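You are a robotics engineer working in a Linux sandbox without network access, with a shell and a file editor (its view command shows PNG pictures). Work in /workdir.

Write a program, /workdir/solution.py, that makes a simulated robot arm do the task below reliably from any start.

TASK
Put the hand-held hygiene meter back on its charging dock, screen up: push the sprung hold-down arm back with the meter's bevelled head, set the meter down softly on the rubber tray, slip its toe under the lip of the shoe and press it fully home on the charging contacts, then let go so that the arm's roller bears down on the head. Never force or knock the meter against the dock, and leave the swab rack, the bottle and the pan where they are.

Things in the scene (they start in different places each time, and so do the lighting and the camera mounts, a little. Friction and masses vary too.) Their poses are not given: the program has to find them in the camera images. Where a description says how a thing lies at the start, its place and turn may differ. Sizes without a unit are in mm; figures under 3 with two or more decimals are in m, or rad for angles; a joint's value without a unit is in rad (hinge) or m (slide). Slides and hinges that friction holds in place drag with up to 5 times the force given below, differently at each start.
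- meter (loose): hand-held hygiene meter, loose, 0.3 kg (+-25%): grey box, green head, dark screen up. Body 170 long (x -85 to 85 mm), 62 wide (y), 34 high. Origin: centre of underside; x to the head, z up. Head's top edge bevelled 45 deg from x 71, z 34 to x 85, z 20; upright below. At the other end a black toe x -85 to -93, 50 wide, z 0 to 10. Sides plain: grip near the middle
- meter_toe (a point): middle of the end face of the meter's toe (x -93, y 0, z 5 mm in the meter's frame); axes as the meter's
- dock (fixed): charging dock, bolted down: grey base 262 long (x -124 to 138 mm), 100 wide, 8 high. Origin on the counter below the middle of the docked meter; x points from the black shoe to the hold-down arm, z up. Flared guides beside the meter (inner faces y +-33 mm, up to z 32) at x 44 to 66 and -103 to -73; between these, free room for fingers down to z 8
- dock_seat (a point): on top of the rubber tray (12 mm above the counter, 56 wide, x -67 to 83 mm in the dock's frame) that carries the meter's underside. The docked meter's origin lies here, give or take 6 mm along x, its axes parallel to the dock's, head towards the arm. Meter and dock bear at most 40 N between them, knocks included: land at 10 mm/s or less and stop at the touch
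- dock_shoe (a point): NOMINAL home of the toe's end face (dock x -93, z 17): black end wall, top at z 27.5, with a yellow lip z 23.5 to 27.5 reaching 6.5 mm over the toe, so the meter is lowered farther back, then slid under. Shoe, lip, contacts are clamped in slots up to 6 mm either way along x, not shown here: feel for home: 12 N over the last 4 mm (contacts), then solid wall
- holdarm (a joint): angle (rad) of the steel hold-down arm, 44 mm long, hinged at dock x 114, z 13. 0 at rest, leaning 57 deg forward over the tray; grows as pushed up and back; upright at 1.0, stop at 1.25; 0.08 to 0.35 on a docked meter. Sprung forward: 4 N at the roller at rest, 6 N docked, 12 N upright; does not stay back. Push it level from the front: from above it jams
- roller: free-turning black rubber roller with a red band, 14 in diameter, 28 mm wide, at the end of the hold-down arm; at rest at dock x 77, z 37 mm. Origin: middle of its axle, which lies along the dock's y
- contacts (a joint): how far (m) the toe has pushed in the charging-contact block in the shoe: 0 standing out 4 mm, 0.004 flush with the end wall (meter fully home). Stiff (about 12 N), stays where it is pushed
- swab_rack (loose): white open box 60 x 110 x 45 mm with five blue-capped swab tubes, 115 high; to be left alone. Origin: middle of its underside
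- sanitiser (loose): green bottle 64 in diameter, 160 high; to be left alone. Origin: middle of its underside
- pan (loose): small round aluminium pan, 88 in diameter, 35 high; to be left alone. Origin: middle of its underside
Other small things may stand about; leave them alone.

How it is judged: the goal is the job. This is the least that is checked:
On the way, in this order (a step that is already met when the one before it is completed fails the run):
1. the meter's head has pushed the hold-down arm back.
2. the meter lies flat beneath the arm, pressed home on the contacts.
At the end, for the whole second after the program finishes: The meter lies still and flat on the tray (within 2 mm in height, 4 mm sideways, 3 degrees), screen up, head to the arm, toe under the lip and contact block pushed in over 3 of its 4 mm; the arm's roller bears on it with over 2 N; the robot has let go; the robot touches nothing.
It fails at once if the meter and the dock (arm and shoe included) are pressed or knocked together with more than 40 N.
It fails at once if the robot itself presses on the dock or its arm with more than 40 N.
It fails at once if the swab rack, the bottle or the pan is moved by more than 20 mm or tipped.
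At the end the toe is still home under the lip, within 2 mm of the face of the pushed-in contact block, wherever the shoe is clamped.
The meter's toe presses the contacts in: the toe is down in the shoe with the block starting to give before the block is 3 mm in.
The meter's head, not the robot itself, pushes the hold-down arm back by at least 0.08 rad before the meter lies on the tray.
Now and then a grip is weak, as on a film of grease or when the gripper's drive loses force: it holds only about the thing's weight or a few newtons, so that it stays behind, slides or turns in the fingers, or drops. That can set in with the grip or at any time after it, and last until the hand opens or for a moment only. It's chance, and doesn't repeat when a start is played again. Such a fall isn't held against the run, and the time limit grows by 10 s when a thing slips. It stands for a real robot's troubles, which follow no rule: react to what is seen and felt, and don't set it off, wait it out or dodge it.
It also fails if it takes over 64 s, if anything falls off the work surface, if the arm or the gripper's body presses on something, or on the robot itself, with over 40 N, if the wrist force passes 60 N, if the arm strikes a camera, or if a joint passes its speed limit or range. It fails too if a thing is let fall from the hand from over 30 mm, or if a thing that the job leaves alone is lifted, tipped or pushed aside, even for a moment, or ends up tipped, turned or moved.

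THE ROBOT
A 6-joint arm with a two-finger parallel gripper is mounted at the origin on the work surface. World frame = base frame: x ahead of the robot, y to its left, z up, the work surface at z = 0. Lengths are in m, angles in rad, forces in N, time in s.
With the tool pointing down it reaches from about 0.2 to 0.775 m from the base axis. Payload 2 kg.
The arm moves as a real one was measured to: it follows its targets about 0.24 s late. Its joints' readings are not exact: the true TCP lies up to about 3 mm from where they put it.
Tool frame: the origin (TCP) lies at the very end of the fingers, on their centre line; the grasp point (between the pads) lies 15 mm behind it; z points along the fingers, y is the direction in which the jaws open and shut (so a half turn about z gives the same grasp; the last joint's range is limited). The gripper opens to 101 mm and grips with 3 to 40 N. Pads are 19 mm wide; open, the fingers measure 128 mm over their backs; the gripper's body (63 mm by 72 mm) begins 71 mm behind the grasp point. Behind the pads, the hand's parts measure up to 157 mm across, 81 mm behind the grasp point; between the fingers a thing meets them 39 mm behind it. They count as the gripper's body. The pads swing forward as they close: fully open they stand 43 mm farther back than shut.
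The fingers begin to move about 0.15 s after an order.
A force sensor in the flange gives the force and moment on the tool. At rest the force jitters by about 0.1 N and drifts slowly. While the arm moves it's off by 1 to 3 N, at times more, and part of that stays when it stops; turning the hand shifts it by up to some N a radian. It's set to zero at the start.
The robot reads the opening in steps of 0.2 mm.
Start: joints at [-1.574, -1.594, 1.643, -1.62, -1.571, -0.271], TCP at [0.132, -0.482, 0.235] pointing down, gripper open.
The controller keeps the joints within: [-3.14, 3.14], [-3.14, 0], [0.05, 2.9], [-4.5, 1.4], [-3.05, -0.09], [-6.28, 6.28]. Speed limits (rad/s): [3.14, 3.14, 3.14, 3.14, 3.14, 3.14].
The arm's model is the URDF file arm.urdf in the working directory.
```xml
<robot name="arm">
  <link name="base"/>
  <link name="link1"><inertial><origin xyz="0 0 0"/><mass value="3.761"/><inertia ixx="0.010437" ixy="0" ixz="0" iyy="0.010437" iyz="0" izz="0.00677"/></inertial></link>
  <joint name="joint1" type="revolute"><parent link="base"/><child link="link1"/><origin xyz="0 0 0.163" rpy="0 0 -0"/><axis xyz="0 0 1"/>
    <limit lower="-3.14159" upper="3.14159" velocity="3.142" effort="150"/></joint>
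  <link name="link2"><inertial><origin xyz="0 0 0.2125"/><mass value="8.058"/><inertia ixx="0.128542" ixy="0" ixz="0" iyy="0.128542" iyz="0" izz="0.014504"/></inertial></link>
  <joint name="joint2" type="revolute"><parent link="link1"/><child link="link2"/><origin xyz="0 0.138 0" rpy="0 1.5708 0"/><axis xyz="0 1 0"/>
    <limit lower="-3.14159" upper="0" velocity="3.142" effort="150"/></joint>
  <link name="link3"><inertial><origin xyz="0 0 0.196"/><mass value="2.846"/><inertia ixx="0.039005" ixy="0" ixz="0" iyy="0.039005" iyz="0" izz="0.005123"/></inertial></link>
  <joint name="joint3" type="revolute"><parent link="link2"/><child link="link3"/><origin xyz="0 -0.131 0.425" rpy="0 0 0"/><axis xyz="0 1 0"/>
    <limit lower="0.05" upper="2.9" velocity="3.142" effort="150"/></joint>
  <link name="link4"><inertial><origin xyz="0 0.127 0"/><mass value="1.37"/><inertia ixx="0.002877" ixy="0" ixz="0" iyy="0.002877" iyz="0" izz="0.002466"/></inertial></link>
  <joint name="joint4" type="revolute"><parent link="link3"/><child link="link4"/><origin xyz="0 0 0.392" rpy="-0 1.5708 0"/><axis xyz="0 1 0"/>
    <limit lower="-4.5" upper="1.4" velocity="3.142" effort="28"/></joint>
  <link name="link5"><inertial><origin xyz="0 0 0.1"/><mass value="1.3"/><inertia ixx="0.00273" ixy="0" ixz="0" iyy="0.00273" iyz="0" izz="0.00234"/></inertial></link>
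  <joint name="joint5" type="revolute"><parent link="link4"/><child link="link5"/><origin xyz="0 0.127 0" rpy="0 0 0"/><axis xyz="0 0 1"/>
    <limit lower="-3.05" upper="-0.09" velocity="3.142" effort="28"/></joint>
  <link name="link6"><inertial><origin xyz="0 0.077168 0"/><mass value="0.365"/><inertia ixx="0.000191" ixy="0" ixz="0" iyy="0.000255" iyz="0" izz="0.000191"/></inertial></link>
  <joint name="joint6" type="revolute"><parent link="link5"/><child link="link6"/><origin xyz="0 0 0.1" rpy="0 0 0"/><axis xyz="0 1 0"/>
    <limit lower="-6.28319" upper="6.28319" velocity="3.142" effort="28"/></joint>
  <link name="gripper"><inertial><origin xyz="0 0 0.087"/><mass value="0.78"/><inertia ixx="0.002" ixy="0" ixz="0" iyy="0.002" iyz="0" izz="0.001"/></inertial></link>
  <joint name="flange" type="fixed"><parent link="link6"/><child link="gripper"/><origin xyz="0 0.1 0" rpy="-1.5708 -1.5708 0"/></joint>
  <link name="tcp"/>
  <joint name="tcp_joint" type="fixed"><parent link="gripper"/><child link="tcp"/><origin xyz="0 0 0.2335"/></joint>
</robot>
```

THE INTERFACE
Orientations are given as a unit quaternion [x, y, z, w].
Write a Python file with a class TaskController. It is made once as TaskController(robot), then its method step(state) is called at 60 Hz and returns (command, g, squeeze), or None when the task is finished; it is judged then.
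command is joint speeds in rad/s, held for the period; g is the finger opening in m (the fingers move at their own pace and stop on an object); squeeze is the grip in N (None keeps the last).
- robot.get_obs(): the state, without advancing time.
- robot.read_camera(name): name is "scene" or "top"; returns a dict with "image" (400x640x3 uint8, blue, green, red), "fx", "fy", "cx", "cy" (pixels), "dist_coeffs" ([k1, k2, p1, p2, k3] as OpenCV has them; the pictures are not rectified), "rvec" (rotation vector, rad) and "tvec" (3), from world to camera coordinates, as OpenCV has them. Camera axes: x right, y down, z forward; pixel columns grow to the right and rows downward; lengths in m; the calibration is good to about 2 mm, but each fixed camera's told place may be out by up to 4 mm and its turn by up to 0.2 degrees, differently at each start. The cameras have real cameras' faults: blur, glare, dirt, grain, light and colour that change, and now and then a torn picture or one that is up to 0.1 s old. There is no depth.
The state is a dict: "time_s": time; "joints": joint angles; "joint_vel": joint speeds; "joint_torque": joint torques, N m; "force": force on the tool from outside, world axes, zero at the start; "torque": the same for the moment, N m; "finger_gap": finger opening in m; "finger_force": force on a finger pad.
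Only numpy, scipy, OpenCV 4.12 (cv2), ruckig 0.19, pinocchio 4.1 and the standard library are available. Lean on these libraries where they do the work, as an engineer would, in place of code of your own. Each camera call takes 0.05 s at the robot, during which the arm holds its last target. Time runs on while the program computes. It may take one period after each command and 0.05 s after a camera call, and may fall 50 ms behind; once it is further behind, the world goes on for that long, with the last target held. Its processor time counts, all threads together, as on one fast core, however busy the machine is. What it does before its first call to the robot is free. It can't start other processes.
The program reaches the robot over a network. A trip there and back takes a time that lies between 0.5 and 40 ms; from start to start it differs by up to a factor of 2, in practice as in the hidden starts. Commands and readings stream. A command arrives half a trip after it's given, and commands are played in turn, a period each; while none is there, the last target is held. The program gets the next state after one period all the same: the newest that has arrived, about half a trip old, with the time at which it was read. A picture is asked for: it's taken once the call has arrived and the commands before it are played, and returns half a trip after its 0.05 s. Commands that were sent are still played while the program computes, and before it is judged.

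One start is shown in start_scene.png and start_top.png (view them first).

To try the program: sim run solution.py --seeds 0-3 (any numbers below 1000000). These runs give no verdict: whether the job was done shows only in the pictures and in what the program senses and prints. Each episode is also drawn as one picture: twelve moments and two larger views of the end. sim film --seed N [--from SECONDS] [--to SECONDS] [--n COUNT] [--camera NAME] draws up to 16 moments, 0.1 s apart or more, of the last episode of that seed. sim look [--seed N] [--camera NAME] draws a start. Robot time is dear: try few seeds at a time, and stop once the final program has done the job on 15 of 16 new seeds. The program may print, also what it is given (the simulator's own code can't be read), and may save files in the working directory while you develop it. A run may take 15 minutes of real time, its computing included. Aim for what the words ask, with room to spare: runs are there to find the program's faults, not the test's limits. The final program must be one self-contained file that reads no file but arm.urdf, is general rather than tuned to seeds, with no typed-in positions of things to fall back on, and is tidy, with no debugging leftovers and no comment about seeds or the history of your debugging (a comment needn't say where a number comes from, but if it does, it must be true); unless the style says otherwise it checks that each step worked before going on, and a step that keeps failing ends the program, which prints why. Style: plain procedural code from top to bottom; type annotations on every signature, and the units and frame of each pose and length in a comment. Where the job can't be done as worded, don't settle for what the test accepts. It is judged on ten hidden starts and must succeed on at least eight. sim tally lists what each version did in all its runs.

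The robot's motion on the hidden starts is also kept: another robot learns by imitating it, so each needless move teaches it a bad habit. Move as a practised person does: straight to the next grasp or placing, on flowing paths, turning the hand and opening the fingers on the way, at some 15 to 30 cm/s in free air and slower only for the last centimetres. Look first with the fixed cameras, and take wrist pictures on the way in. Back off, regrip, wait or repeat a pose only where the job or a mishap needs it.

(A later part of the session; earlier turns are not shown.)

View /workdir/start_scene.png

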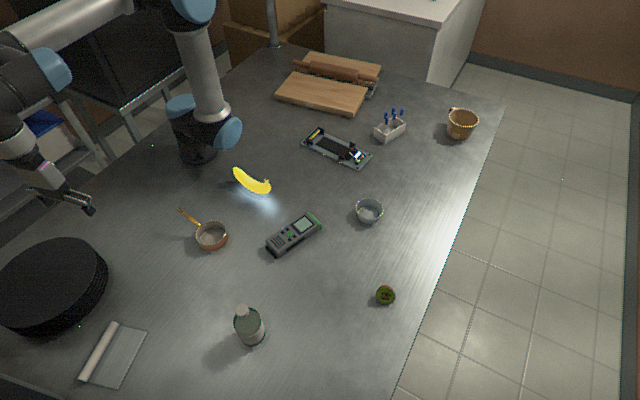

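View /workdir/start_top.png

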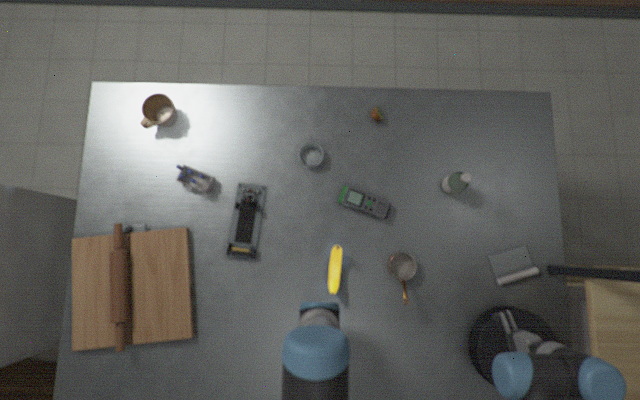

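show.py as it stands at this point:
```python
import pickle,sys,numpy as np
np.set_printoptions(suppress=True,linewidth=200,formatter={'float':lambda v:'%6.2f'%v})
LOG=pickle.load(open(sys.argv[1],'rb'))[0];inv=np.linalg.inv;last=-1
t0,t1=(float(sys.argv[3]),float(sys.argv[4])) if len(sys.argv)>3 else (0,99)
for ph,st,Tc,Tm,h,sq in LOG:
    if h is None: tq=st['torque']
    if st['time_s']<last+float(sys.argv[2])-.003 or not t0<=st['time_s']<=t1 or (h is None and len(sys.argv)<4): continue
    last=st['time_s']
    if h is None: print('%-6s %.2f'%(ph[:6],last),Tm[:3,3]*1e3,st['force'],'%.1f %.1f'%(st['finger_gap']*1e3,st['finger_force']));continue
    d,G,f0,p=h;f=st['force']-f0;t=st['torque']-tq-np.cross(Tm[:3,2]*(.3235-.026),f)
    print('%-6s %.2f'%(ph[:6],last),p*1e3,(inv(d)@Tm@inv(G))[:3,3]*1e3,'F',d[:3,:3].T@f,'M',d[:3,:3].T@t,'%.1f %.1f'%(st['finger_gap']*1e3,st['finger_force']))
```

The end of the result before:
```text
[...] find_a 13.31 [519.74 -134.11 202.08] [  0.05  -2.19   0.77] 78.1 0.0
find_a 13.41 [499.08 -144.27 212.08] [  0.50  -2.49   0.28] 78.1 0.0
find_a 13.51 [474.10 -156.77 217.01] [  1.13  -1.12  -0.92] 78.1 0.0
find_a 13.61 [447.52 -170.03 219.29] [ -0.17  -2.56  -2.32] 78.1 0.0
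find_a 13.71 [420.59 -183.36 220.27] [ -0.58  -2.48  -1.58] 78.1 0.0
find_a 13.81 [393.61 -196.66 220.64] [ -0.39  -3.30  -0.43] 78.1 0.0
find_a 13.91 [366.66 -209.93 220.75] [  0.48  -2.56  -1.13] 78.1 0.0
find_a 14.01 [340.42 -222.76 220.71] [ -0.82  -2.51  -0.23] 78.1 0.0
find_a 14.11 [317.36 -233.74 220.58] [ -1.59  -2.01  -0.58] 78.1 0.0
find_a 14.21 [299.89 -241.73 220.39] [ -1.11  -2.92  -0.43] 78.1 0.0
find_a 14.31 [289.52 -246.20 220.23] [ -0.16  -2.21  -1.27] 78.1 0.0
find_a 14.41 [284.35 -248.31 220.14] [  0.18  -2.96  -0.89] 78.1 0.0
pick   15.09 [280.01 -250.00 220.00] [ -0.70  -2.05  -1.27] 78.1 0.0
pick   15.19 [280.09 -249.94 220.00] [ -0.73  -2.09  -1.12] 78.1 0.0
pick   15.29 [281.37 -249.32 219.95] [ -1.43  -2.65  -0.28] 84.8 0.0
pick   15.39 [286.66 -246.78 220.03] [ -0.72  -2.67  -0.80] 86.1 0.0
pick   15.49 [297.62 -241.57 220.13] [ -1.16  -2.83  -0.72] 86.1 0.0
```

```bash
cd /workdir; python show.py data/r_225420.pkl .06 8.3 9.8; echo; python show.py data/r_226163.pkl .08 8.4 10.8; echo; python show.py data/r_226163.pkl .06 16.7 18.2; echo;python show.py data/r_226163.pkl .1 25.4 28.3;echo; python show.py data/r_226163.pkl .1 36.7 41.2; sim film --seed 4 --from 9 --to 19 --n 12
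```

```text
carry  8.31 [538.69 -120.81  45.24] [ -0.36  -2.63  -3.08] 61.2 45.4
job    8.38 [538.70 -120.83  44.62] [ -0.20  -2.70  -3.25] 61.2 45.4
push_a 8.44 [-30.15  -0.13  47.92] [-30.42  -0.04  48.27] F [  0.01   0.34  -0.00] M [ -0.10   0.01  -0.01] 61.2 45.4
push_a 8.61 [-29.98  -0.12  47.75] [-30.41  -0.05  47.89] F [ -0.04   0.23  -0.62] M [ -0.05  -0.01  -0.01] 61.2 45.4
push_a 8.68 [-28.58  -0.07  46.25] [-30.34  -0.01  47.80] F [ -0.36   0.57  -0.20] M [ -0.16  -0.07  -0.02] 61.2 45.4
push_a 8.74 [-27.18  -0.04  43.92] [-29.69  -0.02  47.20] F [ -0.71   1.19   0.11] M [ -0.35  -0.16  -0.01] 61.2 45.4
push_a 8.81 [-26.03  -0.02  41.58] [-28.46  -0.02  45.63] F [ -0.17  -0.14  -0.05] M [  0.01  -0.06  -0.03] 61.2 45.3
set_do 8.88 [-25.17  -0.01  39.33] [-27.24   0.02  43.49] F [ -0.78   0.20   0.51] M [ -0.04  -0.21  -0.03] 61.6 26.7
set_do 8.94 [-25.11  -0.01  38.17] [-26.17   0.04  41.21] F [  0.06   0.96  -0.72] M [ -0.20   0.10  -0.02] 61.0 57.2
set_do 9.01 [-25.11  -0.01  38.08] [-25.62   0.09  39.23] F [  0.46   0.28  -0.44] M [ -0.07   0.11  -0.02] 61.0 57.2
set_do 9.07 [-25.11  -0.01  38.00] [-25.45   0.11  38.22] F [ -0.05   1.03  -0.34] M [ -0.29  -0.02  -0.02] 61.0 57.2
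set_do 9.14 [-25.11  -0.01  37.37] [-25.34   0.10  37.92] F [ -0.33   0.44  -0.04] M [ -0.12  -0.09  -0.02] 61.0 57.2
set_do 9.21 [-25.11  -0.01  36.74] [-25.27   0.08  37.59] F [ -0.63   0.50   0.36] M [ -0.13  -0.18  -0.03] 61.0 57.2
set_do 9.28 [-25.11  -0.01  36.12] [-25.27   0.07  37.04] F [ -0.82   0.27  -0.02] M [ -0.07  -0.22  -0.02] 61.0 57.2
set_do 9.34 [-25.11  -0.01  35.49] [-25.28   0.08  36.44] F [ -0.98   0.61  -0.06] M [ -0.18  -0.28  -0.01] 61.0 57.2
set_do 9.41 [-25.11  -0.01  34.86] [-25.28   0.08  35.83] F [ -0.55   0.70  -0.30] M [ -0.20  -0.15  -0.02] 61.0 57.2
set_do 9.47 [-25.11  -0.01  34.23] [-25.28   0.08  35.20] F [ -0.65   0.30   0.09] M [ -0.08  -0.18  -0.02] 61.0 57.2
set_do 9.54 [-25.11  -0.01  33.61] [-25.28   0.08  34.58] F [ -0.19   0.55   0.81] M [ -0.15  -0.04  -0.01] 61.0 57.3
set_do 9.61 [-25.11  -0.01  33.11] [-25.17   0.06  34.08] F [ -0.25   1.29   4.36] M [ -0.14   0.16  -0.07] 61.0 57.7
set_do 9.68 [-25.11  -0.01  32.76] [-25.07   0.04  33.67] F [ -0.12   1.84   7.44] M [ -0.11   0.49  -0.12] 61.0 58.1
set_do 9.74 [-25.11  -0.01  32.76] [-25.14   0.02  33.14] F [ -0.13   0.61   2.55] M [ -0.09  -0.06  -0.01] 61.8 2.2

push_a 8.40 [  4.95  -0.00  32.03] [ -0.47  -0.10  31.16] F [-10.02   0.46  -1.56] M [ -0.16  -0.16  -0.03] 61.4 44.7
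push_a 8.48 [  7.45  -0.00  32.03] [  1.98  -0.12  31.05] F [ -9.70   0.50  -2.87] M [ -0.08  -0.13   0.03] 61.2 45.2
push_a 8.57 [  9.95  -0.00  32.03] [  4.39  -0.13  30.93] F [ -8.78   0.55  -4.97] M [  0.00   0.14   0.05] 61.2 45.8
push_a 8.65 [ 12.45  -0.00  32.03] [  6.80  -0.15  30.80] F [ -7.89   0.45  -5.74] M [  0.12   0.44   0.08] 61.2 46.3
push_a 8.73 [ 14.30  -0.00  32.03] [  9.20  -0.15  30.69] F [ -8.24   0.99  -6.88] M [  0.06   0.41   0.10] 61.2 46.7
push_a 8.82 [ 15.20  -0.00  32.03] [ 11.30  -0.14  30.62] F [ -8.40   0.86  -7.08] M [  0.13   0.43   0.12] 61.2 46.8
land   8.90 [ 15.58  -0.00  31.95] [ 12.85  -0.22  30.72] F [ -7.43   0.59  -4.91] M [ -0.05   0.33   0.03] 61.0 53.8
land   8.98 [ 15.58  -0.00  31.16] [ 13.57  -0.20  30.73] F [ -7.50   0.10  -5.29] M [  0.12   0.27   0.04] 61.0 53.8
land   9.07 [ 15.58  -0.00  30.37] [ 13.71  -0.18  30.25] F [ -7.50   0.24  -5.09] M [  0.07   0.29   0.03] 61.0 53.8
land   9.15 [ 15.58  -0.00  29.58] [ 13.71  -0.16  29.52] F [ -7.49   1.18  -4.51] M [ -0.10   0.27   0.05] 61.0 53.8
land   9.23 [ 15.58  -0.00  28.78] [ 13.72  -0.17  28.75] F [ -7.14   1.05  -4.33] M [ -0.08   0.37   0.05] 61.0 53.8
land   9.32 [ 15.58  -0.00  27.99] [ 13.71  -0.17  27.96] F [ -7.57   0.76  -5.03] M [  0.01   0.22   0.04] 61.0 53.8
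land   9.40 [ 15.58  -0.00  27.20] [ 13.71  -0.17  27.17] F [ -7.67   0.90  -4.78] M [ -0.03   0.18   0.04] 61.0 53.8
land   9.48 [ 15.58  -0.00  26.41] [ 13.72  -0.17  26.39] F [ -7.01   0.85  -4.16] M [ -0.02   0.35   0.04] 61.0 53.8
land   9.57 [ 15.58  -0.00  25.62] [ 13.72  -0.17  25.60] F [ -7.07   0.27  -4.37] M [  0.15   0.30   0.05] 61.0 53.9
land   9.65 [ 15.58  -0.00  24.83] [ 13.73  -0.17  24.80] F [ -6.29   0.62  -3.93] M [  0.04   0.53   0.05] 61.0 53.9
land   9.73 [ 15.58  -0.00  24.03] [ 13.82  -0.14  24.17] F [ -6.32  -0.50  -0.70] M [  0.11   0.77   0.08] 61.0 54.4
land   9.82 [ 15.58  -0.00  23.24] [ 13.98  -0.14  23.53] F [ -5.42  -0.77   0.16] M [  0.13   0.99   0.08] 61.0 54.4
land   9.90 [ 15.58  -0.00  22.48] [ 14.13  -0.12  22.84] F [ -5.83  -0.71   0.43] M [  0.20   0.65  -0.02] 61.0 54.5
land   9.98 [ 15.58  -0.00  21.78] [ 14.30  -0.11  22.15] F [ -6.49  -1.63   6.54] M [  0.17   1.01  -0.04] 61.0 55.1
set_do 10.07 [ 15.58  -0.01  21.66] [ 14.52  -0.02  21.96] F [-10.83  -3.62  15.00] M [  0.05   0.82  -0.13] 61.0 55.9
set_do 10.15 [ 15.58  -0.06  21.66] [ 14.67   0.03  21.92] F [-11.51  -3.86  16.37] M [  0.01   0.71  -0.15] 61.0 56.1
set_do 10.23 [ 15.58  -0.11  21.66] [ 14.71   0.03  21.90] F [-11.61  -3.32  16.67] M [ -0.11   0.80  -0.16] 61.0 56.1
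set_do 10.32 [ 15.58  -0.11  21.66] [ 15.06   0.02  21.69] F [ -5.94  -0.56   6.53] M [  0.03  -0.11  -0.03] 62.0 3.5
set_do 10.40 [ 15.58  -0.11  21.66] [ 15.11   0.02  21.65] F [ -6.08  -0.28   6.99] M [ -0.05  -0.16  -0.03] 62.0 3.5
find_a 10.48 [541.98 216.53  17.74] [ -2.09  -0.11   4.37] 62.0 3.5
find_a 10.57 [542.06 216.49  17.65] [ -1.43  -0.04   4.83] 62.0 3.5
find_a 10.65 [542.21 216.43  17.51] [  2.45  -0.75   0.64] 63.1 0.0
find_a 10.73 [542.37 216.27  17.28] [  2.75  -1.11   0.82] 73.2 0.0

job    16.70 [499.44 231.74  43.39] [  4.05  -1.15  -3.14] 61.0 52.9
job    16.77 [499.10 231.78  43.53] [  4.18  -1.12  -3.40] 61.0 52.9
push_a 16.96 [-22.67  -5.43  47.75] [-22.95  -5.77  47.68] F [ -0.43  -0.50   0.26] M [  0.14  -0.12  -0.01] 61.0 52.9
push_a 17.02 [-22.36  -3.93  46.25] [-22.96  -5.73  47.65] F [ -0.54  -0.59   0.12] M [  0.12  -0.14  -0.01] 61.0 52.9
push_a 17.09 [-22.11  -2.21  43.92] [-22.71  -5.09  47.09] F [ -0.58  -0.39   0.59] M [  0.04  -0.15  -0.02] 61.0 52.9
push_a 17.16 [-21.90  -1.25  41.58] [-22.44  -3.67  45.54] F [ -0.93  -0.52   0.77] M [  0.15  -0.26  -0.01] 61.0 52.9
push_a 17.23 [-21.73  -0.70  39.25] [-22.24  -2.37  43.41] F [  0.16  -0.78   0.33] M [  0.23   0.06  -0.01] 61.0 52.9
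push_a 17.29 [-21.60  -0.40  36.92] [-22.06  -1.47  41.13] F [ -0.85  -0.26   0.86] M [  0.10  -0.23  -0.02] 61.0 52.9
push_a 17.36 [-21.49  -0.22  34.82] [-21.92  -0.90  38.79] F [ -0.68   0.52   0.66] M [ -0.13  -0.18  -0.02] 61.0 52.9
push_a 17.43 [-21.40  -0.13  33.59] [-21.80  -0.57  36.48] F [ -0.29  -0.27   0.48] M [ -0.01  -0.05  -0.06] 61.0 53.0
push_a 17.49 [-20.82  -0.08  32.90] [-21.58  -0.66  34.68] F [ -0.33  -4.00   3.96] M [ -0.22  -0.19  -0.37] 61.0 53.4
set_do 17.56 [-20.51  -0.17  32.84] [-21.19  -0.87  33.57] F [ -2.38  -6.91   8.84] M [ -0.27  -0.51  -0.63] 61.0 54.0
set_do 17.62 [-20.51  -0.37  32.84] [-20.58  -1.03  33.22] F [ -4.15 -10.04  13.75] M [ -0.18  -0.27  -0.84] 61.0 54.4
set_do 17.69 [-20.51  -0.61  32.84] [-20.35  -1.11  33.16] F [ -3.98  -9.26  13.83] M [ -0.25  -0.15  -0.82] 61.0 54.4
set_do 17.76 [-20.51  -0.69  32.84] [-20.41  -0.87  32.93] F [ -0.45  -1.85   5.15] M [ -0.04  -0.06  -0.19] 62.0 4.4
set_do 17.82 [-20.51  -0.70  32.84] [-20.40  -0.92  32.86] F [ -0.39  -2.30   5.27] M [ -0.12  -0.05  -0.33] 62.0 5.1
set_do 17.89 [-20.51  -0.70  32.84] [-20.39  -0.95  32.86] F [ -0.34  -2.04   4.90] M [ -0.13  -0.07  -0.30] 62.0 5.0
set_do 17.96 [-20.51  -0.70  32.48] [-20.39  -0.95  32.86] F [ -0.14  -1.98   4.77] M [ -0.12  -0.03  -0.28] 62.0 5.0
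set_do 18.02 [-20.51  -0.70  32.15] [-20.38  -0.95  32.78] F [ -1.12  -3.30   7.24] M [ -0.01  -0.03  -0.26] 62.0 5.4
find_a 18.09 [502.80 235.43  28.57] [  1.42  -4.61   5.19] 62.0 6.2
find_a 18.16 [502.82 235.36  28.34] [  1.22  -4.86   5.64] 62.0 6.2

push_a 25.41 [ -5.62   0.00  32.01] [-11.21  -0.17  31.14] F [-11.71  -1.60   2.39] M [  0.00  -0.06  -0.10] 62.5 44.6
push_a 25.51 [ -2.62   0.00  32.01] [ -8.04  -0.05  31.19] F [ -7.87   0.54  -1.31] M [  0.23   0.25   0.15] 62.2 44.3
push_a 25.61 [  0.38   0.00  32.01] [ -4.94   0.12  31.12] F [ -5.55   2.67  -3.77] M [  0.01   0.52   0.26] 62.2 45.1
push_a 25.71 [  3.38   0.01  32.01] [ -1.96   0.10  31.04] F [ -5.32   2.89  -3.42] M [ -0.17   0.50   0.15] 62.2 45.0
push_a 25.81 [  6.38   0.01  32.01] [  1.01   0.02  30.98] F [ -6.42   1.79  -3.38] M [  0.03   0.39   0.20] 62.2 45.3
push_a 25.91 [  9.38   0.01  32.01] [  3.95  -0.00  30.93] F [ -6.33   1.97  -3.52] M [ -0.06   0.51   0.19] 62.2 45.4
push_a 26.01 [ 12.38   0.01  32.01] [  6.89  -0.01  30.89] F [ -7.60   2.11  -3.69] M [ -0.14   0.23   0.17] 62.2 45.5
push_a 26.11 [ 14.50   0.01  32.01] [  9.83  -0.06  30.84] F [ -6.56   1.51  -3.26] M [ -0.08   0.56   0.15] 62.2 45.5
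push_a 26.21 [ 15.40   0.01  32.01] [ 12.10  -0.07  30.79] F [ -7.78   1.18  -4.72] M [  0.01   0.52   0.17] 62.2 45.4
land   26.31 [ 15.57   0.01  31.45] [ 13.07  -0.14  30.70] F [ -9.42   0.29  -4.12] M [  0.01   0.56   0.17] 62.2 45.2
land   26.41 [ 15.57   0.01  30.50] [ 13.31  -0.16  30.28] F [-10.85  -0.60  -3.11] M [ -0.01   0.43   0.13] 62.2 45.5
land   26.51 [ 15.57   0.01  29.55] [ 13.29  -0.24  29.44] F [-12.20  -1.85  -1.28] M [ -0.01   0.26   0.11] 62.2 46.0
land   26.61 [ 15.57  -0.00  28.61] [ 13.29  -0.38  28.55] F [-12.35  -3.44   1.27] M [ -0.04   0.43   0.08] 62.2 46.5
land   26.71 [ 15.57  -0.08  27.82] [ 13.33  -0.51  27.70] F [-13.40  -4.81   3.29] M [ -0.09   0.33   0.05] 62.2 47.2
land   26.81 [ 15.57  -0.23  27.19] [ 13.40  -0.66  26.96] F [-14.17  -5.77   4.98] M [ -0.08   0.21   0.03] 62.2 47.7
land   26.91 [ 15.57  -0.39  26.67] [ 13.47  -0.80  26.38] F [-14.53  -5.72   5.93] M [ -0.17   0.13   0.01] 62.2 48.0
land   27.01 [ 15.57  -0.57  26.21] [ 13.52  -0.92  25.90] F [-14.42  -5.94   6.15] M [ -0.05   0.16   0.00] 62.2 48.2
land   27.11 [ 15.57  -0.74  25.81] [ 13.57  -1.03  25.49] F [-14.15  -5.76   7.40] M [ -0.00   0.25   0.04] 62.2 48.3
land   27.21 [ 15.57  -0.88  25.46] [ 13.60  -1.14  25.11] F [-13.48  -5.07   8.02] M [ -0.05   0.42   0.04] 62.2 48.3
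land   27.31 [ 15.57  -1.01  25.15] [ 13.67  -1.23  24.79] F [-13.79  -4.95   8.25] M [ -0.01   0.36   0.07] 62.2 48.4
land   27.41 [ 15.57  -1.13  24.89] [ 13.76  -1.32  24.51] F [-13.69  -4.69   9.37] M [ -0.03   0.42   0.11] 62.2 48.5
land   27.51 [ 15.57  -1.25  24.69] [ 13.82  -1.39  24.30] F [-13.81  -4.87   9.37] M [  0.07   0.43   0.18] 62.2 48.6
set_do 27.61 [ 15.57  -1.37  24.60] [ 13.87  -1.46  24.15] F [-14.36  -4.82  10.07] M [  0.12   0.31   0.23] 62.2 48.7
set_do 27.71 [ 15.57  -1.48  24.60] [ 13.93  -1.53  24.07] F [-13.37  -4.53  10.17] M [  0.21   0.57   0.26] 62.2 48.7
set_do 27.81 [ 15.57  -1.56  24.60] [ 14.45  -1.66  24.11] F [ -2.53  -3.25   4.79] M [ -0.10   0.27  -0.14] 63.1 1.9
set_do 27.91 [ 15.57  -1.56  24.60] [ 14.59  -1.50  24.04] F [ -5.01   0.80   1.57] M [  0.02   0.29   0.05] 62.2 7.5
set_do 28.01 [ 15.57  -1.56  24.25] [ 14.58  -1.50  24.03] F [ -4.99   0.69   1.75] M [  0.08   0.31   0.04] 62.2 7.5
set_do 28.11 [ 15.57  -1.56  23.54] [ 14.62  -1.49  23.88] F [ -6.96  -0.68   6.08] M [  0.10   0.28  -0.02] 62.2 7.4
find_a 28.21 [542.39 219.50  19.60] [ -4.79  -0.58   5.68] 62.2 5.6

push_a 36.70 [ 15.50   0.00  32.02] [ 12.34  -0.35  30.62] F [ -7.69  -0.20  -5.82] M [ -0.03   0.45  -0.13] 61.4 46.4
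land   36.80 [ 15.58   0.00  31.31] [ 13.32  -0.33  30.59] F [ -7.86  -0.24  -4.95] M [  0.00   0.52  -0.11] 61.4 46.4
land   36.90 [ 15.58   0.00  30.36] [ 13.49  -0.28  30.08] F [ -8.31   0.03  -4.67] M [ -0.04   0.54  -0.12] 61.4 46.4
land   37.00 [ 15.58   0.00  29.41] [ 13.47  -0.24  29.22] F [ -8.69  -0.07  -4.46] M [  0.06   0.57  -0.13] 61.4 46.5
land   37.10 [ 15.58   0.00  28.46] [ 13.39  -0.22  28.29] F [ -9.19   0.31  -4.37] M [ -0.03   0.57  -0.13] 61.4 46.6
land   37.20 [ 15.58   0.00  27.51] [ 13.33  -0.20  27.34] F [ -9.88   0.51  -3.97] M [ -0.08   0.53  -0.15] 61.4 46.7
land   37.30 [ 15.58   0.00  26.56] [ 13.26  -0.18  26.38] F [-11.48   0.05  -2.87] M [  0.04   0.27  -0.14] 61.4 46.8
land   37.40 [ 15.58   0.00  25.61] [ 13.19  -0.16  25.42] F [-11.19   0.88  -2.60] M [ -0.24   0.52  -0.16] 61.4 46.9
land   37.50 [ 15.58   0.00  24.66] [ 13.14  -0.16  24.46] F [-11.68   0.01  -2.20] M [ -0.01   0.54  -0.18] 61.4 46.9
land   37.60 [ 15.58   0.00  23.71] [ 13.08  -0.18  23.48] F [-12.58   0.40  -2.60] M [ -0.18   0.37  -0.19] 61.4 46.9
land   37.70 [ 15.58   0.00  22.76] [ 13.06  -0.21  22.50] F [-12.35   0.24  -2.50] M [ -0.18   0.50  -0.22] 61.4 46.9
land   37.80 [ 15.58   0.00  21.81] [ 13.08  -0.22  21.51] F [-12.29  -0.38  -2.79] M [ -0.01   0.54  -0.22] 61.4 46.9
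land   37.90 [ 15.58   0.00  20.86] [ 13.11  -0.24  20.54] F [-12.57  -1.14  -3.29] M [  0.18   0.50  -0.20] 61.4 46.8
land   38.00 [ 15.58   0.00  19.91] [ 13.10  -0.24  19.56] F [-12.79  -0.93  -3.07] M [  0.12   0.52  -0.22] 61.4 46.8
land   38.10 [ 15.58   0.00  18.96] [ 13.10  -0.26  18.57] F [-12.55  -0.69  -2.50] M [  0.05   0.63  -0.24] 61.4 46.8
land   38.20 [ 15.58   0.00  18.01] [ 13.07  -0.28  17.59] F [-12.44  -0.99  -2.86] M [  0.13   0.71  -0.25] 61.4 46.7
land   38.30 [ 15.58   0.00  17.06] [ 13.03  -0.29  16.60] F [-12.72  -1.37  -3.05] M [  0.24   0.69  -0.25] 61.4 46.7
land   38.40 [ 15.58   0.00  16.20] [ 13.07  -0.27  15.70] F [-13.38  -1.96   0.14] M [  0.35   0.73  -0.17] 61.4 46.3
press_ 38.50 [ 14.99  -0.06  16.23] [ 13.17  -0.19  15.36] F [-17.79  -5.44  11.59] M [  0.47   0.83  -0.16] 61.4 46.2
press_ 38.60 [ 14.39  -0.18  16.35] [ 13.08  -0.21  15.41] F [-12.69  -3.52   6.41] M [  0.41   0.81  -0.19] 61.4 46.0
press_ 38.70 [ 13.79  -0.19  16.39] [ 12.96  -0.23  15.47] F [ -6.79  -0.77   0.14] M [  0.38   0.71  -0.22] 61.4 46.1
press_ 38.80 [ 13.19  -0.19  16.37] [ 12.60  -0.23  15.48] F [ -5.90   0.10  -1.47] M [  0.40   0.56  -0.23] 61.4 46.1
press_ 38.90 [ 12.59  -0.19  16.33] [ 12.06  -0.25  15.47] F [ -5.31   0.74  -1.99] M [  0.21   0.50  -0.20] 61.4 46.2
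press_ 39.00 [ 11.99  -0.19  16.28] [ 11.56  -0.27  15.47] F [ -4.49   0.22  -2.04] M [  0.32   0.49  -0.16] 61.4 46.3
press_ 39.10 [ 11.39  -0.19  16.23] [ 11.19  -0.28  15.48] F [ -0.35   1.39  -3.85] M [  0.12   0.71  -0.11] 61.4 46.3
press_ 39.20 [ 10.79  -0.19  16.14] [ 10.96  -0.30  15.51] F [  2.80   2.19  -5.57] M [  0.06   0.53  -0.06] 61.4 46.6
press_ 39.30 [ 10.19  -0.19  16.13] [ 10.75  -0.31  15.55] F [  5.82   2.41  -6.32] M [  0.07   0.47   0.00] 61.4 46.9
press_ 39.40 [  9.59  -0.19  16.13] [ 10.55  -0.31  15.69] F [  8.41   2.57  -6.23] M [  0.07   0.40   0.07] 61.4 46.9
press_ 39.50 [  8.99  -0.18  16.13] [ 10.35  -0.32  15.87] F [ 11.36   2.61  -6.54] M [  0.07   0.37   0.15] 61.4 47.0
press_ 39.60 [  8.39  -0.16  16.13] [ 10.16  -0.31  16.06] F [ 14.06   2.94  -7.19] M [  0.00   0.30   0.24] 61.4 47.0
press_ 39.70 [  7.85  -0.14  16.13] [  9.98  -0.31  16.27] F [ 16.94   2.97  -6.47] M [ -0.01   0.29   0.31] 61.4 47.1
press_ 39.80 [  7.37  -0.12  16.13] [  8.22  -0.29  15.81] F [  7.20   2.53  -5.36] M [  0.06   0.03   0.02] 61.4 47.3
press_ 39.90 [  6.77  -0.12  16.13] [  8.02  -0.26  15.96] F [  8.75   1.00  -4.10] M [  0.29   0.24   0.27] 61.4 46.3
press_ 40.00 [  6.17  -0.12  16.13] [  7.84  -0.27  16.14] F [ 11.24   1.33  -4.32] M [  0.20   0.06   0.32] 61.4 46.5
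press_ 40.10 [  5.57  -0.12  16.13] [  7.40  -0.26  16.22] F [ 11.69   1.11  -4.16] M [  0.28   0.11   0.28] 61.4 46.6
press_ 40.20 [  4.97  -0.12  16.13] [  6.85  -0.28  16.24] F [ 11.93   1.22  -3.99] M [  0.25   0.12   0.29] 61.4 46.6
press_ 40.30 [  4.37  -0.12  16.13] [  6.27  -0.27  16.25] F [ 12.62   0.76  -4.14] M [  0.37   0.21   0.30] 61.4 46.6
press_ 40.40 [  3.77  -0.12  16.13] [  5.70  -0.27  16.27] F [ 12.54   1.23  -4.51] M [  0.25   0.22   0.30] 61.4 46.6
press_ 40.50 [  3.17  -0.12  16.13] [  5.11  -0.28  16.28] F [ 12.66   0.17  -4.15] M [  0.52   0.24   0.29] 61.4 46.6
press_ 40.60 [  2.57  -0.12  16.13] [  4.52  -0.29  16.28] F [ 12.79   0.55  -3.79] M [  0.39   0.26   0.30] 61.4 46.6
press_ 40.70 [  1.99  -0.12  16.13] [  4.18  -0.28  16.39] F [ 15.82   1.16  -4.12] M [  0.26   0.19   0.37] 61.4 46.6
press_ 40.80 [  1.56  -0.12  16.13] [  4.05  -0.28  16.59] F [ 19.09   1.22  -4.82] M [  0.26   0.13   0.44] 61.4 46.7
press_ 40.90 [  2.41  -0.12  16.13] [  3.97  -0.29  16.73] F [ 21.11   1.37  -5.17] M [  0.24   0.16   0.51] 61.4 46.8
press_ 41.00 [  3.39  -0.12  16.13] [  4.16  -0.35  16.64] F [ 15.70   0.49  -3.36] M [  0.23   0.10   0.45] 61.4 46.9
let_go 41.10 [  3.39  -0.12  16.13] [  4.36  -0.34  16.36] F [ 10.53  -0.45  -2.69] M [  0.43   0.19   0.31] 61.4 46.7
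let_go 41.20 [  3.39  -0.12  16.13] [  4.17  -0.41  16.00] F [ -0.38  -0.15   3.80] M [  0.04   0.07  -0.02] 64.6 0.0
picture: /workdir/pics/part_2_4.png
```

View /workdir/pics/part_2_4.png

```bash
cd /workdir; cat > t7.py <<'E'
import pickle,sys,numpy as np
LOG=pickle.load(open(sys.argv[1],'rb'))[0]
t=np.array([l[1]['time_s'] for l in LOG]);F=np.array([l[1]['force'] for l in LOG]);n=np.linalg.norm(F,axis=1)
for i in range(len(t)):
    if n[i]>float(sys.argv[2]) and i%2==0: print(LOG[i][0],round(t[i],2),F[i].round(1),(LOG[i][3][:3,3]*1e3).round(1),round(LOG[i][1]['finger_gap']*1e3,1),round(LOG[i][1]['finger_force'],1))
E
python t7.py data/r_226163.pkl 22;  python show.py data/r_226163.pkl .015 8.78 8.92;python show.py data/r_226163.pkl .05 15.4 16.3; python show.py data/r_226163.pkl .05 22.6 23.8; python show.py data/r_225420.pkl .015 8.8 8.95
```

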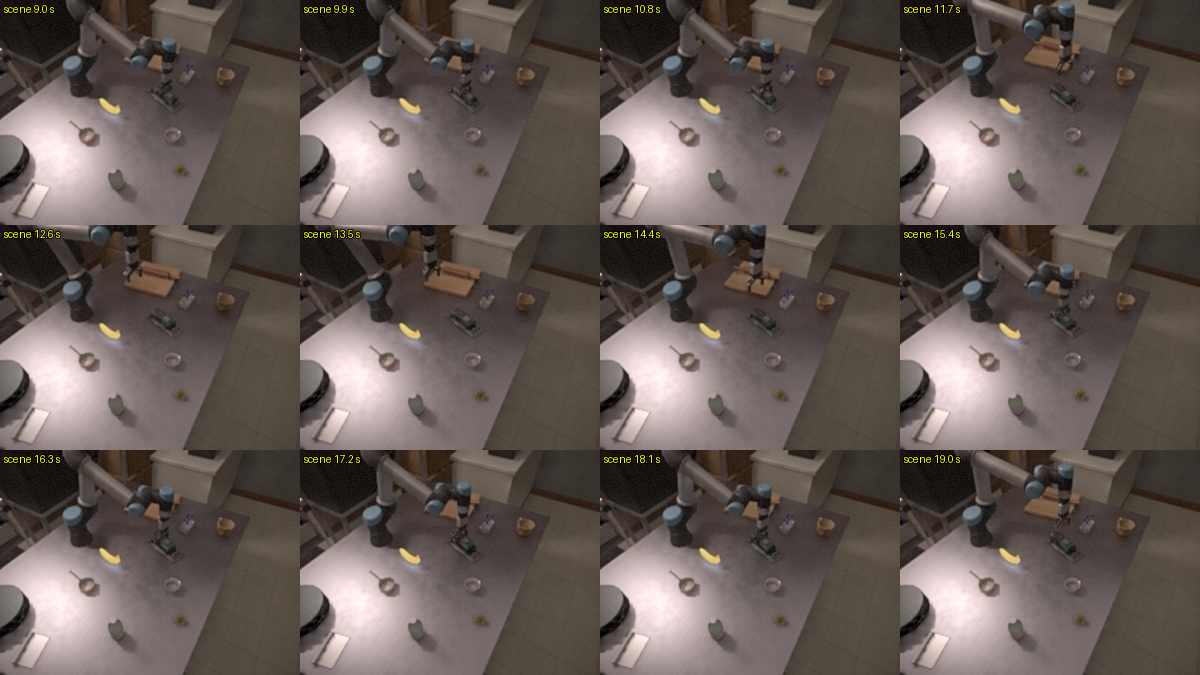

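```text
close 23.07 [ -5.5 -19.5  14.9] [504.7 240.6  22.9] 70.7 9.4
close 23.1 [-14.2 -33.5  27.5] [504.6 239.   22.9] 67.1 17.3
close 23.13 [ -4.1 -14.   18.1] [504.5 237.6  23. ] 63.3 23.2
carry 23.17 [ -1.8 -22.8  15.8] [505.5 238.4  23.4] 62.7 39.0
carry 23.2 [ -1.4 -22.8  16.1] [505.7 238.4  23.5] 62.7 38.9
carry 23.23 [ -1.3 -22.6  16.4] [505.8 238.3  23.5] 62.7 38.8
carry 23.27 [ -0.5 -22.5  14.6] [505.8 238.3  23.5] 62.7 38.6
carry 23.3 [  0.6 -21.8  10.7] [505.8 238.3  23.6] 62.7 39.8
close 33.52 [ -4.8 -19.8  16.4] [513.1 235.7  18.5] 66.7 9.5
close 33.56 [-12.4 -32.2  28.2] [513.  234.3  18.6] 62.9 16.3
carry 33.59 [-11.  -24.1  25.4] [513.1 233.8  18.9] 62.0 33.2
carry 33.62 [-10.2 -24.   24.5] [513.1 233.8  19. ] 62.0 33.4
carry 33.66 [-10.1 -23.7  24.6] [513.1 233.8  19. ] 62.0 33.4
carry 33.69 [ -9.3 -23.6  22.7] [513.1 233.8  19. ] 62.0 34.1
carry 33.72 [ -7.1 -22.8  17. ] [513.  233.8  19.1] 61.8 36.1
carry 33.76 [ -2.7 -21.5   6.4] [513.  233.8  19.4] 61.6 40.0
press_home 39.68 [ 19.4  -3.8 -10.3] [537.5 218.8  12.3] 61.4 47.1
press_home 39.72 [ 20.6  -4.5 -10.4] [537.4 218.8  12.4] 61.4 47.1
press_home 39.75 [ 21.   -4.5 -10.7] [537.3 218.8  12.5] 61.4 47.1
press_home 40.75 [20.4 -6.1 -8.5] [531.9 220.8  12.6] 61.4 46.6
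press_home 40.78 [21.2 -6.5 -8.3] [531.9 220.8  12.6] 61.4 46.7
press_home 40.82 [22.2 -6.8 -8.6] [531.8 220.8  12.7] 61.4 46.7
press_home 40.85 [22.9 -7.  -8.6] [531.8 220.8  12.8] 61.4 46.7
press_home 40.88 [23.4 -7.1 -8.6] [531.8 220.8  12.8] 61.4 46.8
press_home 40.92 [22.8 -7.2 -8.8] [531.8 220.8  12.8] 61.4 46.8
press_home 40.95 [21.  -6.6 -7.6] [531.9 220.7  12.8] 61.4 46.9
push_a 8.78 [ 14.91  -0.00  32.03] [ 10.55  -0.15  30.64] F [ -8.35   1.39  -6.41] M [ -0.02   0.42   0.12] 61.2 46.7
push_a 8.80 [ 15.07  -0.00  32.03] [ 10.95  -0.16  30.62] F [ -8.16   1.35  -6.66] M [  0.00   0.48   0.13] 61.2 46.7
push_a 8.82 [ 15.20  -0.00  32.03] [ 11.30  -0.14  30.62] F [ -8.40   0.86  -7.08] M [  0.13   0.43   0.12] 61.2 46.8
push_a 8.83 [ 15.32  -0.00  32.03] [ 11.68  -0.15  30.62] F [ -2.13  -0.77  -1.32] M [ -0.08  -0.23   0.01] 61.2 46.6
push_a 8.85 [ 15.42  -0.00  32.03] [ 12.34  -0.17  30.82] F [-16.38  -0.68  -5.09] M [  0.23   0.22  -0.01] 61.0 54.1
push_a 8.87 [ 15.50  -0.00  32.03] [ 12.40  -0.21  30.74] F [ -6.42   1.96  -6.87] M [ -0.08   0.32  -0.01] 61.0 53.8
push_a 8.88 [ 15.58  -0.00  32.03] [ 12.63  -0.23  30.70] F [ -7.53   0.66  -5.01] M [  0.01   0.29   0.03] 61.0 53.8
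land   8.90 [ 15.58  -0.00  31.95] [ 12.85  -0.22  30.72] F [ -7.43   0.59  -4.91] M [ -0.05   0.33   0.03] 61.0 53.8
land   8.92 [ 15.58  -0.00  31.79] [ 13.04  -0.22  30.73] F [ -7.41   0.50  -5.04] M [ -0.02   0.28   0.02] 61.0 53.8
pick   15.40 [510.68 229.06  24.17] [  3.03  -1.62   0.19] 86.1 0.0
pick   15.45 [510.71 229.07  22.31] [  3.34  -0.70   0.96] 86.1 0.0
close  15.50 [510.62 229.06  20.97] [  3.26  -1.20  -0.13] 86.1 0.0
close  15.55 [510.59 229.05  20.08] [  3.65  -1.71   0.07] 86.1 0.0
close  15.60 [510.57 229.06  19.50] [  3.47  -1.20   0.57] 86.1 0.0
close  15.65 [510.59 229.06  19.13] [  3.79  -1.16   0.09] 83.1 0.0
close  15.70 [510.57 229.06  18.86] [  3.38  -1.23   0.14] 76.8 0.0
close  15.75 [510.57 229.05  18.69] [  3.37  -0.86   0.36] 70.5 0.0
close  15.80 [510.57 229.06  18.58] [  3.47  -1.05   0.37] 64.1 0.0
carry  15.85 [510.87 229.09  19.00] [  1.40  -1.84  10.12] 61.6 39.7
carry  15.90 [510.89 229.09  19.00] [  1.23  -2.09   9.91] 61.6 39.9
carry  15.95 [510.88 229.10  19.04] [  1.92  -2.01   7.66] 61.6 40.1
carry  16.00 [510.79 229.07  19.29] [  3.91  -1.63  -0.47] 61.4 43.1
carry  16.05 [510.37 229.00  20.03] [  2.57  -1.57  -4.32] 61.4 44.3
carry  16.10 [510.19 228.97  22.12] [  2.96  -1.46  -4.43] 61.4 44.3
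carry  16.15 [510.22 228.99  25.39] [  2.31  -1.57  -3.24] 61.4 44.3
carry  16.20 [510.26 229.02  29.36] [  2.76  -1.16  -4.40] 61.4 44.3
carry  16.25 [510.14 229.05  33.21] [  2.59  -2.18  -3.84] 61.4 44.3
carry  16.30 [509.48 229.18  36.30] [  3.69  -2.50  -3.70] 61.4 44.3
pick   22.60 [505.21 241.11  37.20] [  3.54  -1.20  -0.71] 86.1 0.0
pick   22.65 [505.05 241.07  32.58] [  3.00  -0.68  -0.30] 86.1 0.0
pick   22.70 [504.97 241.05  29.40] [  3.53  -1.32   0.10] 86.1 0.0
pick   22.75 [504.89 241.04  27.14] [  2.66  -0.81   0.21] 86.1 0.0
close  22.80 [504.89 241.04  25.64] [  2.68  -0.80   0.46] 86.1 0.0
close  22.85 [504.84 241.03  24.59] [  3.03  -1.27  -0.30] 86.1 0.0
close  22.90 [504.83 241.02  23.91] [  3.87  -1.28   0.26] 86.1 0.0
close  22.95 [504.82 241.03  23.45] [  4.01  -1.17  -0.37] 84.8 0.0
close  23.00 [504.82 241.03  23.15] [  3.74  -1.03  -0.15] 79.1 0.0
close  23.05 [504.80 241.00  22.94] [  0.89  -8.06   4.38] 72.6 2.4
close  23.10 [504.58 239.01  22.92] [-14.16 -33.51  27.46] 67.1 17.3
carry  23.15 [505.18 238.23  23.31] [ -1.29 -23.70  14.71] 62.7 38.4
carry  23.20 [505.71 238.35  23.45] [ -1.37 -22.79  16.09] 62.7 38.9
carry  23.25 [505.83 238.34  23.47] [ -1.21 -22.55  15.86] 62.7 38.8
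carry  23.30 [505.77 238.32  23.61] [  0.57 -21.76  10.65] 62.7 39.8
carry  23.35 [505.49 238.43  24.19] [  0.86 -18.01   4.24] 62.5 41.7
carry  23.40 [504.92 238.98  25.60] [  1.01 -12.09  -0.95] 62.5 43.1
carry  23.45 [504.71 239.66  28.26] [  2.31  -6.39  -2.15] 62.5 43.6
carry  23.50 [504.63 240.49  31.64] [  3.16  -0.55  -3.46] 62.2 44.1
carry  23.55 [504.55 240.73  34.91] [  3.94  -0.56  -3.56] 62.2 44.1
carry  23.60 [504.14 240.32  37.52] [  3.50  -1.07  -4.06] 62.2 44.1
carry  23.65 [503.40 239.67  39.43] [  2.94  -1.20  -3.89] 62.2 44.1
carry  23.70 [502.65 239.04  40.79] [  2.79  -1.11  -3.20] 62.2 44.1
carry  23.75 [502.04 238.55  41.74] [  3.17  -1.04  -3.12] 62.2 44.1
carry  23.80 [501.59 238.15  42.40] [  3.34  -1.62  -2.87] 62.2 44.1
push_a 8.81 [-26.03  -0.02  41.58] [-28.46  -0.02  45.63] F [ -0.17  -0.14  -0.05] M [  0.01  -0.06  -0.03] 61.2 45.3
push_a 8.82 [-25.78  -0.02  41.00] [-28.14  -0.01  45.13] F [ -0.80   0.77  -0.27] M [ -0.21  -0.21  -0.03] 61.2 45.2
push_a 8.84 [-25.54  -0.02  40.42] [-27.84   0.00  44.59] F [ -0.88   0.82   0.34] M [ -0.23  -0.22  -0.02] 61.4 34.9
push_a 8.86 [-25.31  -0.01  39.83] [-27.54   0.01  44.05] F [ -0.35   0.46  -0.02] M [ -0.13  -0.08  -0.02] 61.6 29.3
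set_do 8.88 [-25.17  -0.01  39.33] [-27.24   0.02  43.49] F [ -0.78   0.20   0.51] M [ -0.04  -0.21  -0.03] 61.6 26.7
set_do 8.89 [-25.11  -0.01  38.92] [-26.95   0.02  42.94] F [ -0.14   0.60   0.44] M [ -0.17  -0.03  -0.02] 61.6 25.5
set_do 8.91 [-25.11  -0.01  38.58] [-26.67   0.02  42.38] F [ -0.69   0.47   0.63] M [ -0.13  -0.19  -0.01] 61.6 24.2
set_do 8.93 [-25.11  -0.01  38.33] [-26.39   0.02  41.82] F [ -0.23   0.27   0.67] M [ -0.06  -0.06  -0.02] 61.6 22.4
set_do 8.94 [-25.11  -0.01  38.17] [-26.17   0.04  41.21] F [  0.06   0.96  -0.72] M [ -0.20   0.10  -0.02] 61.0 57.2
```

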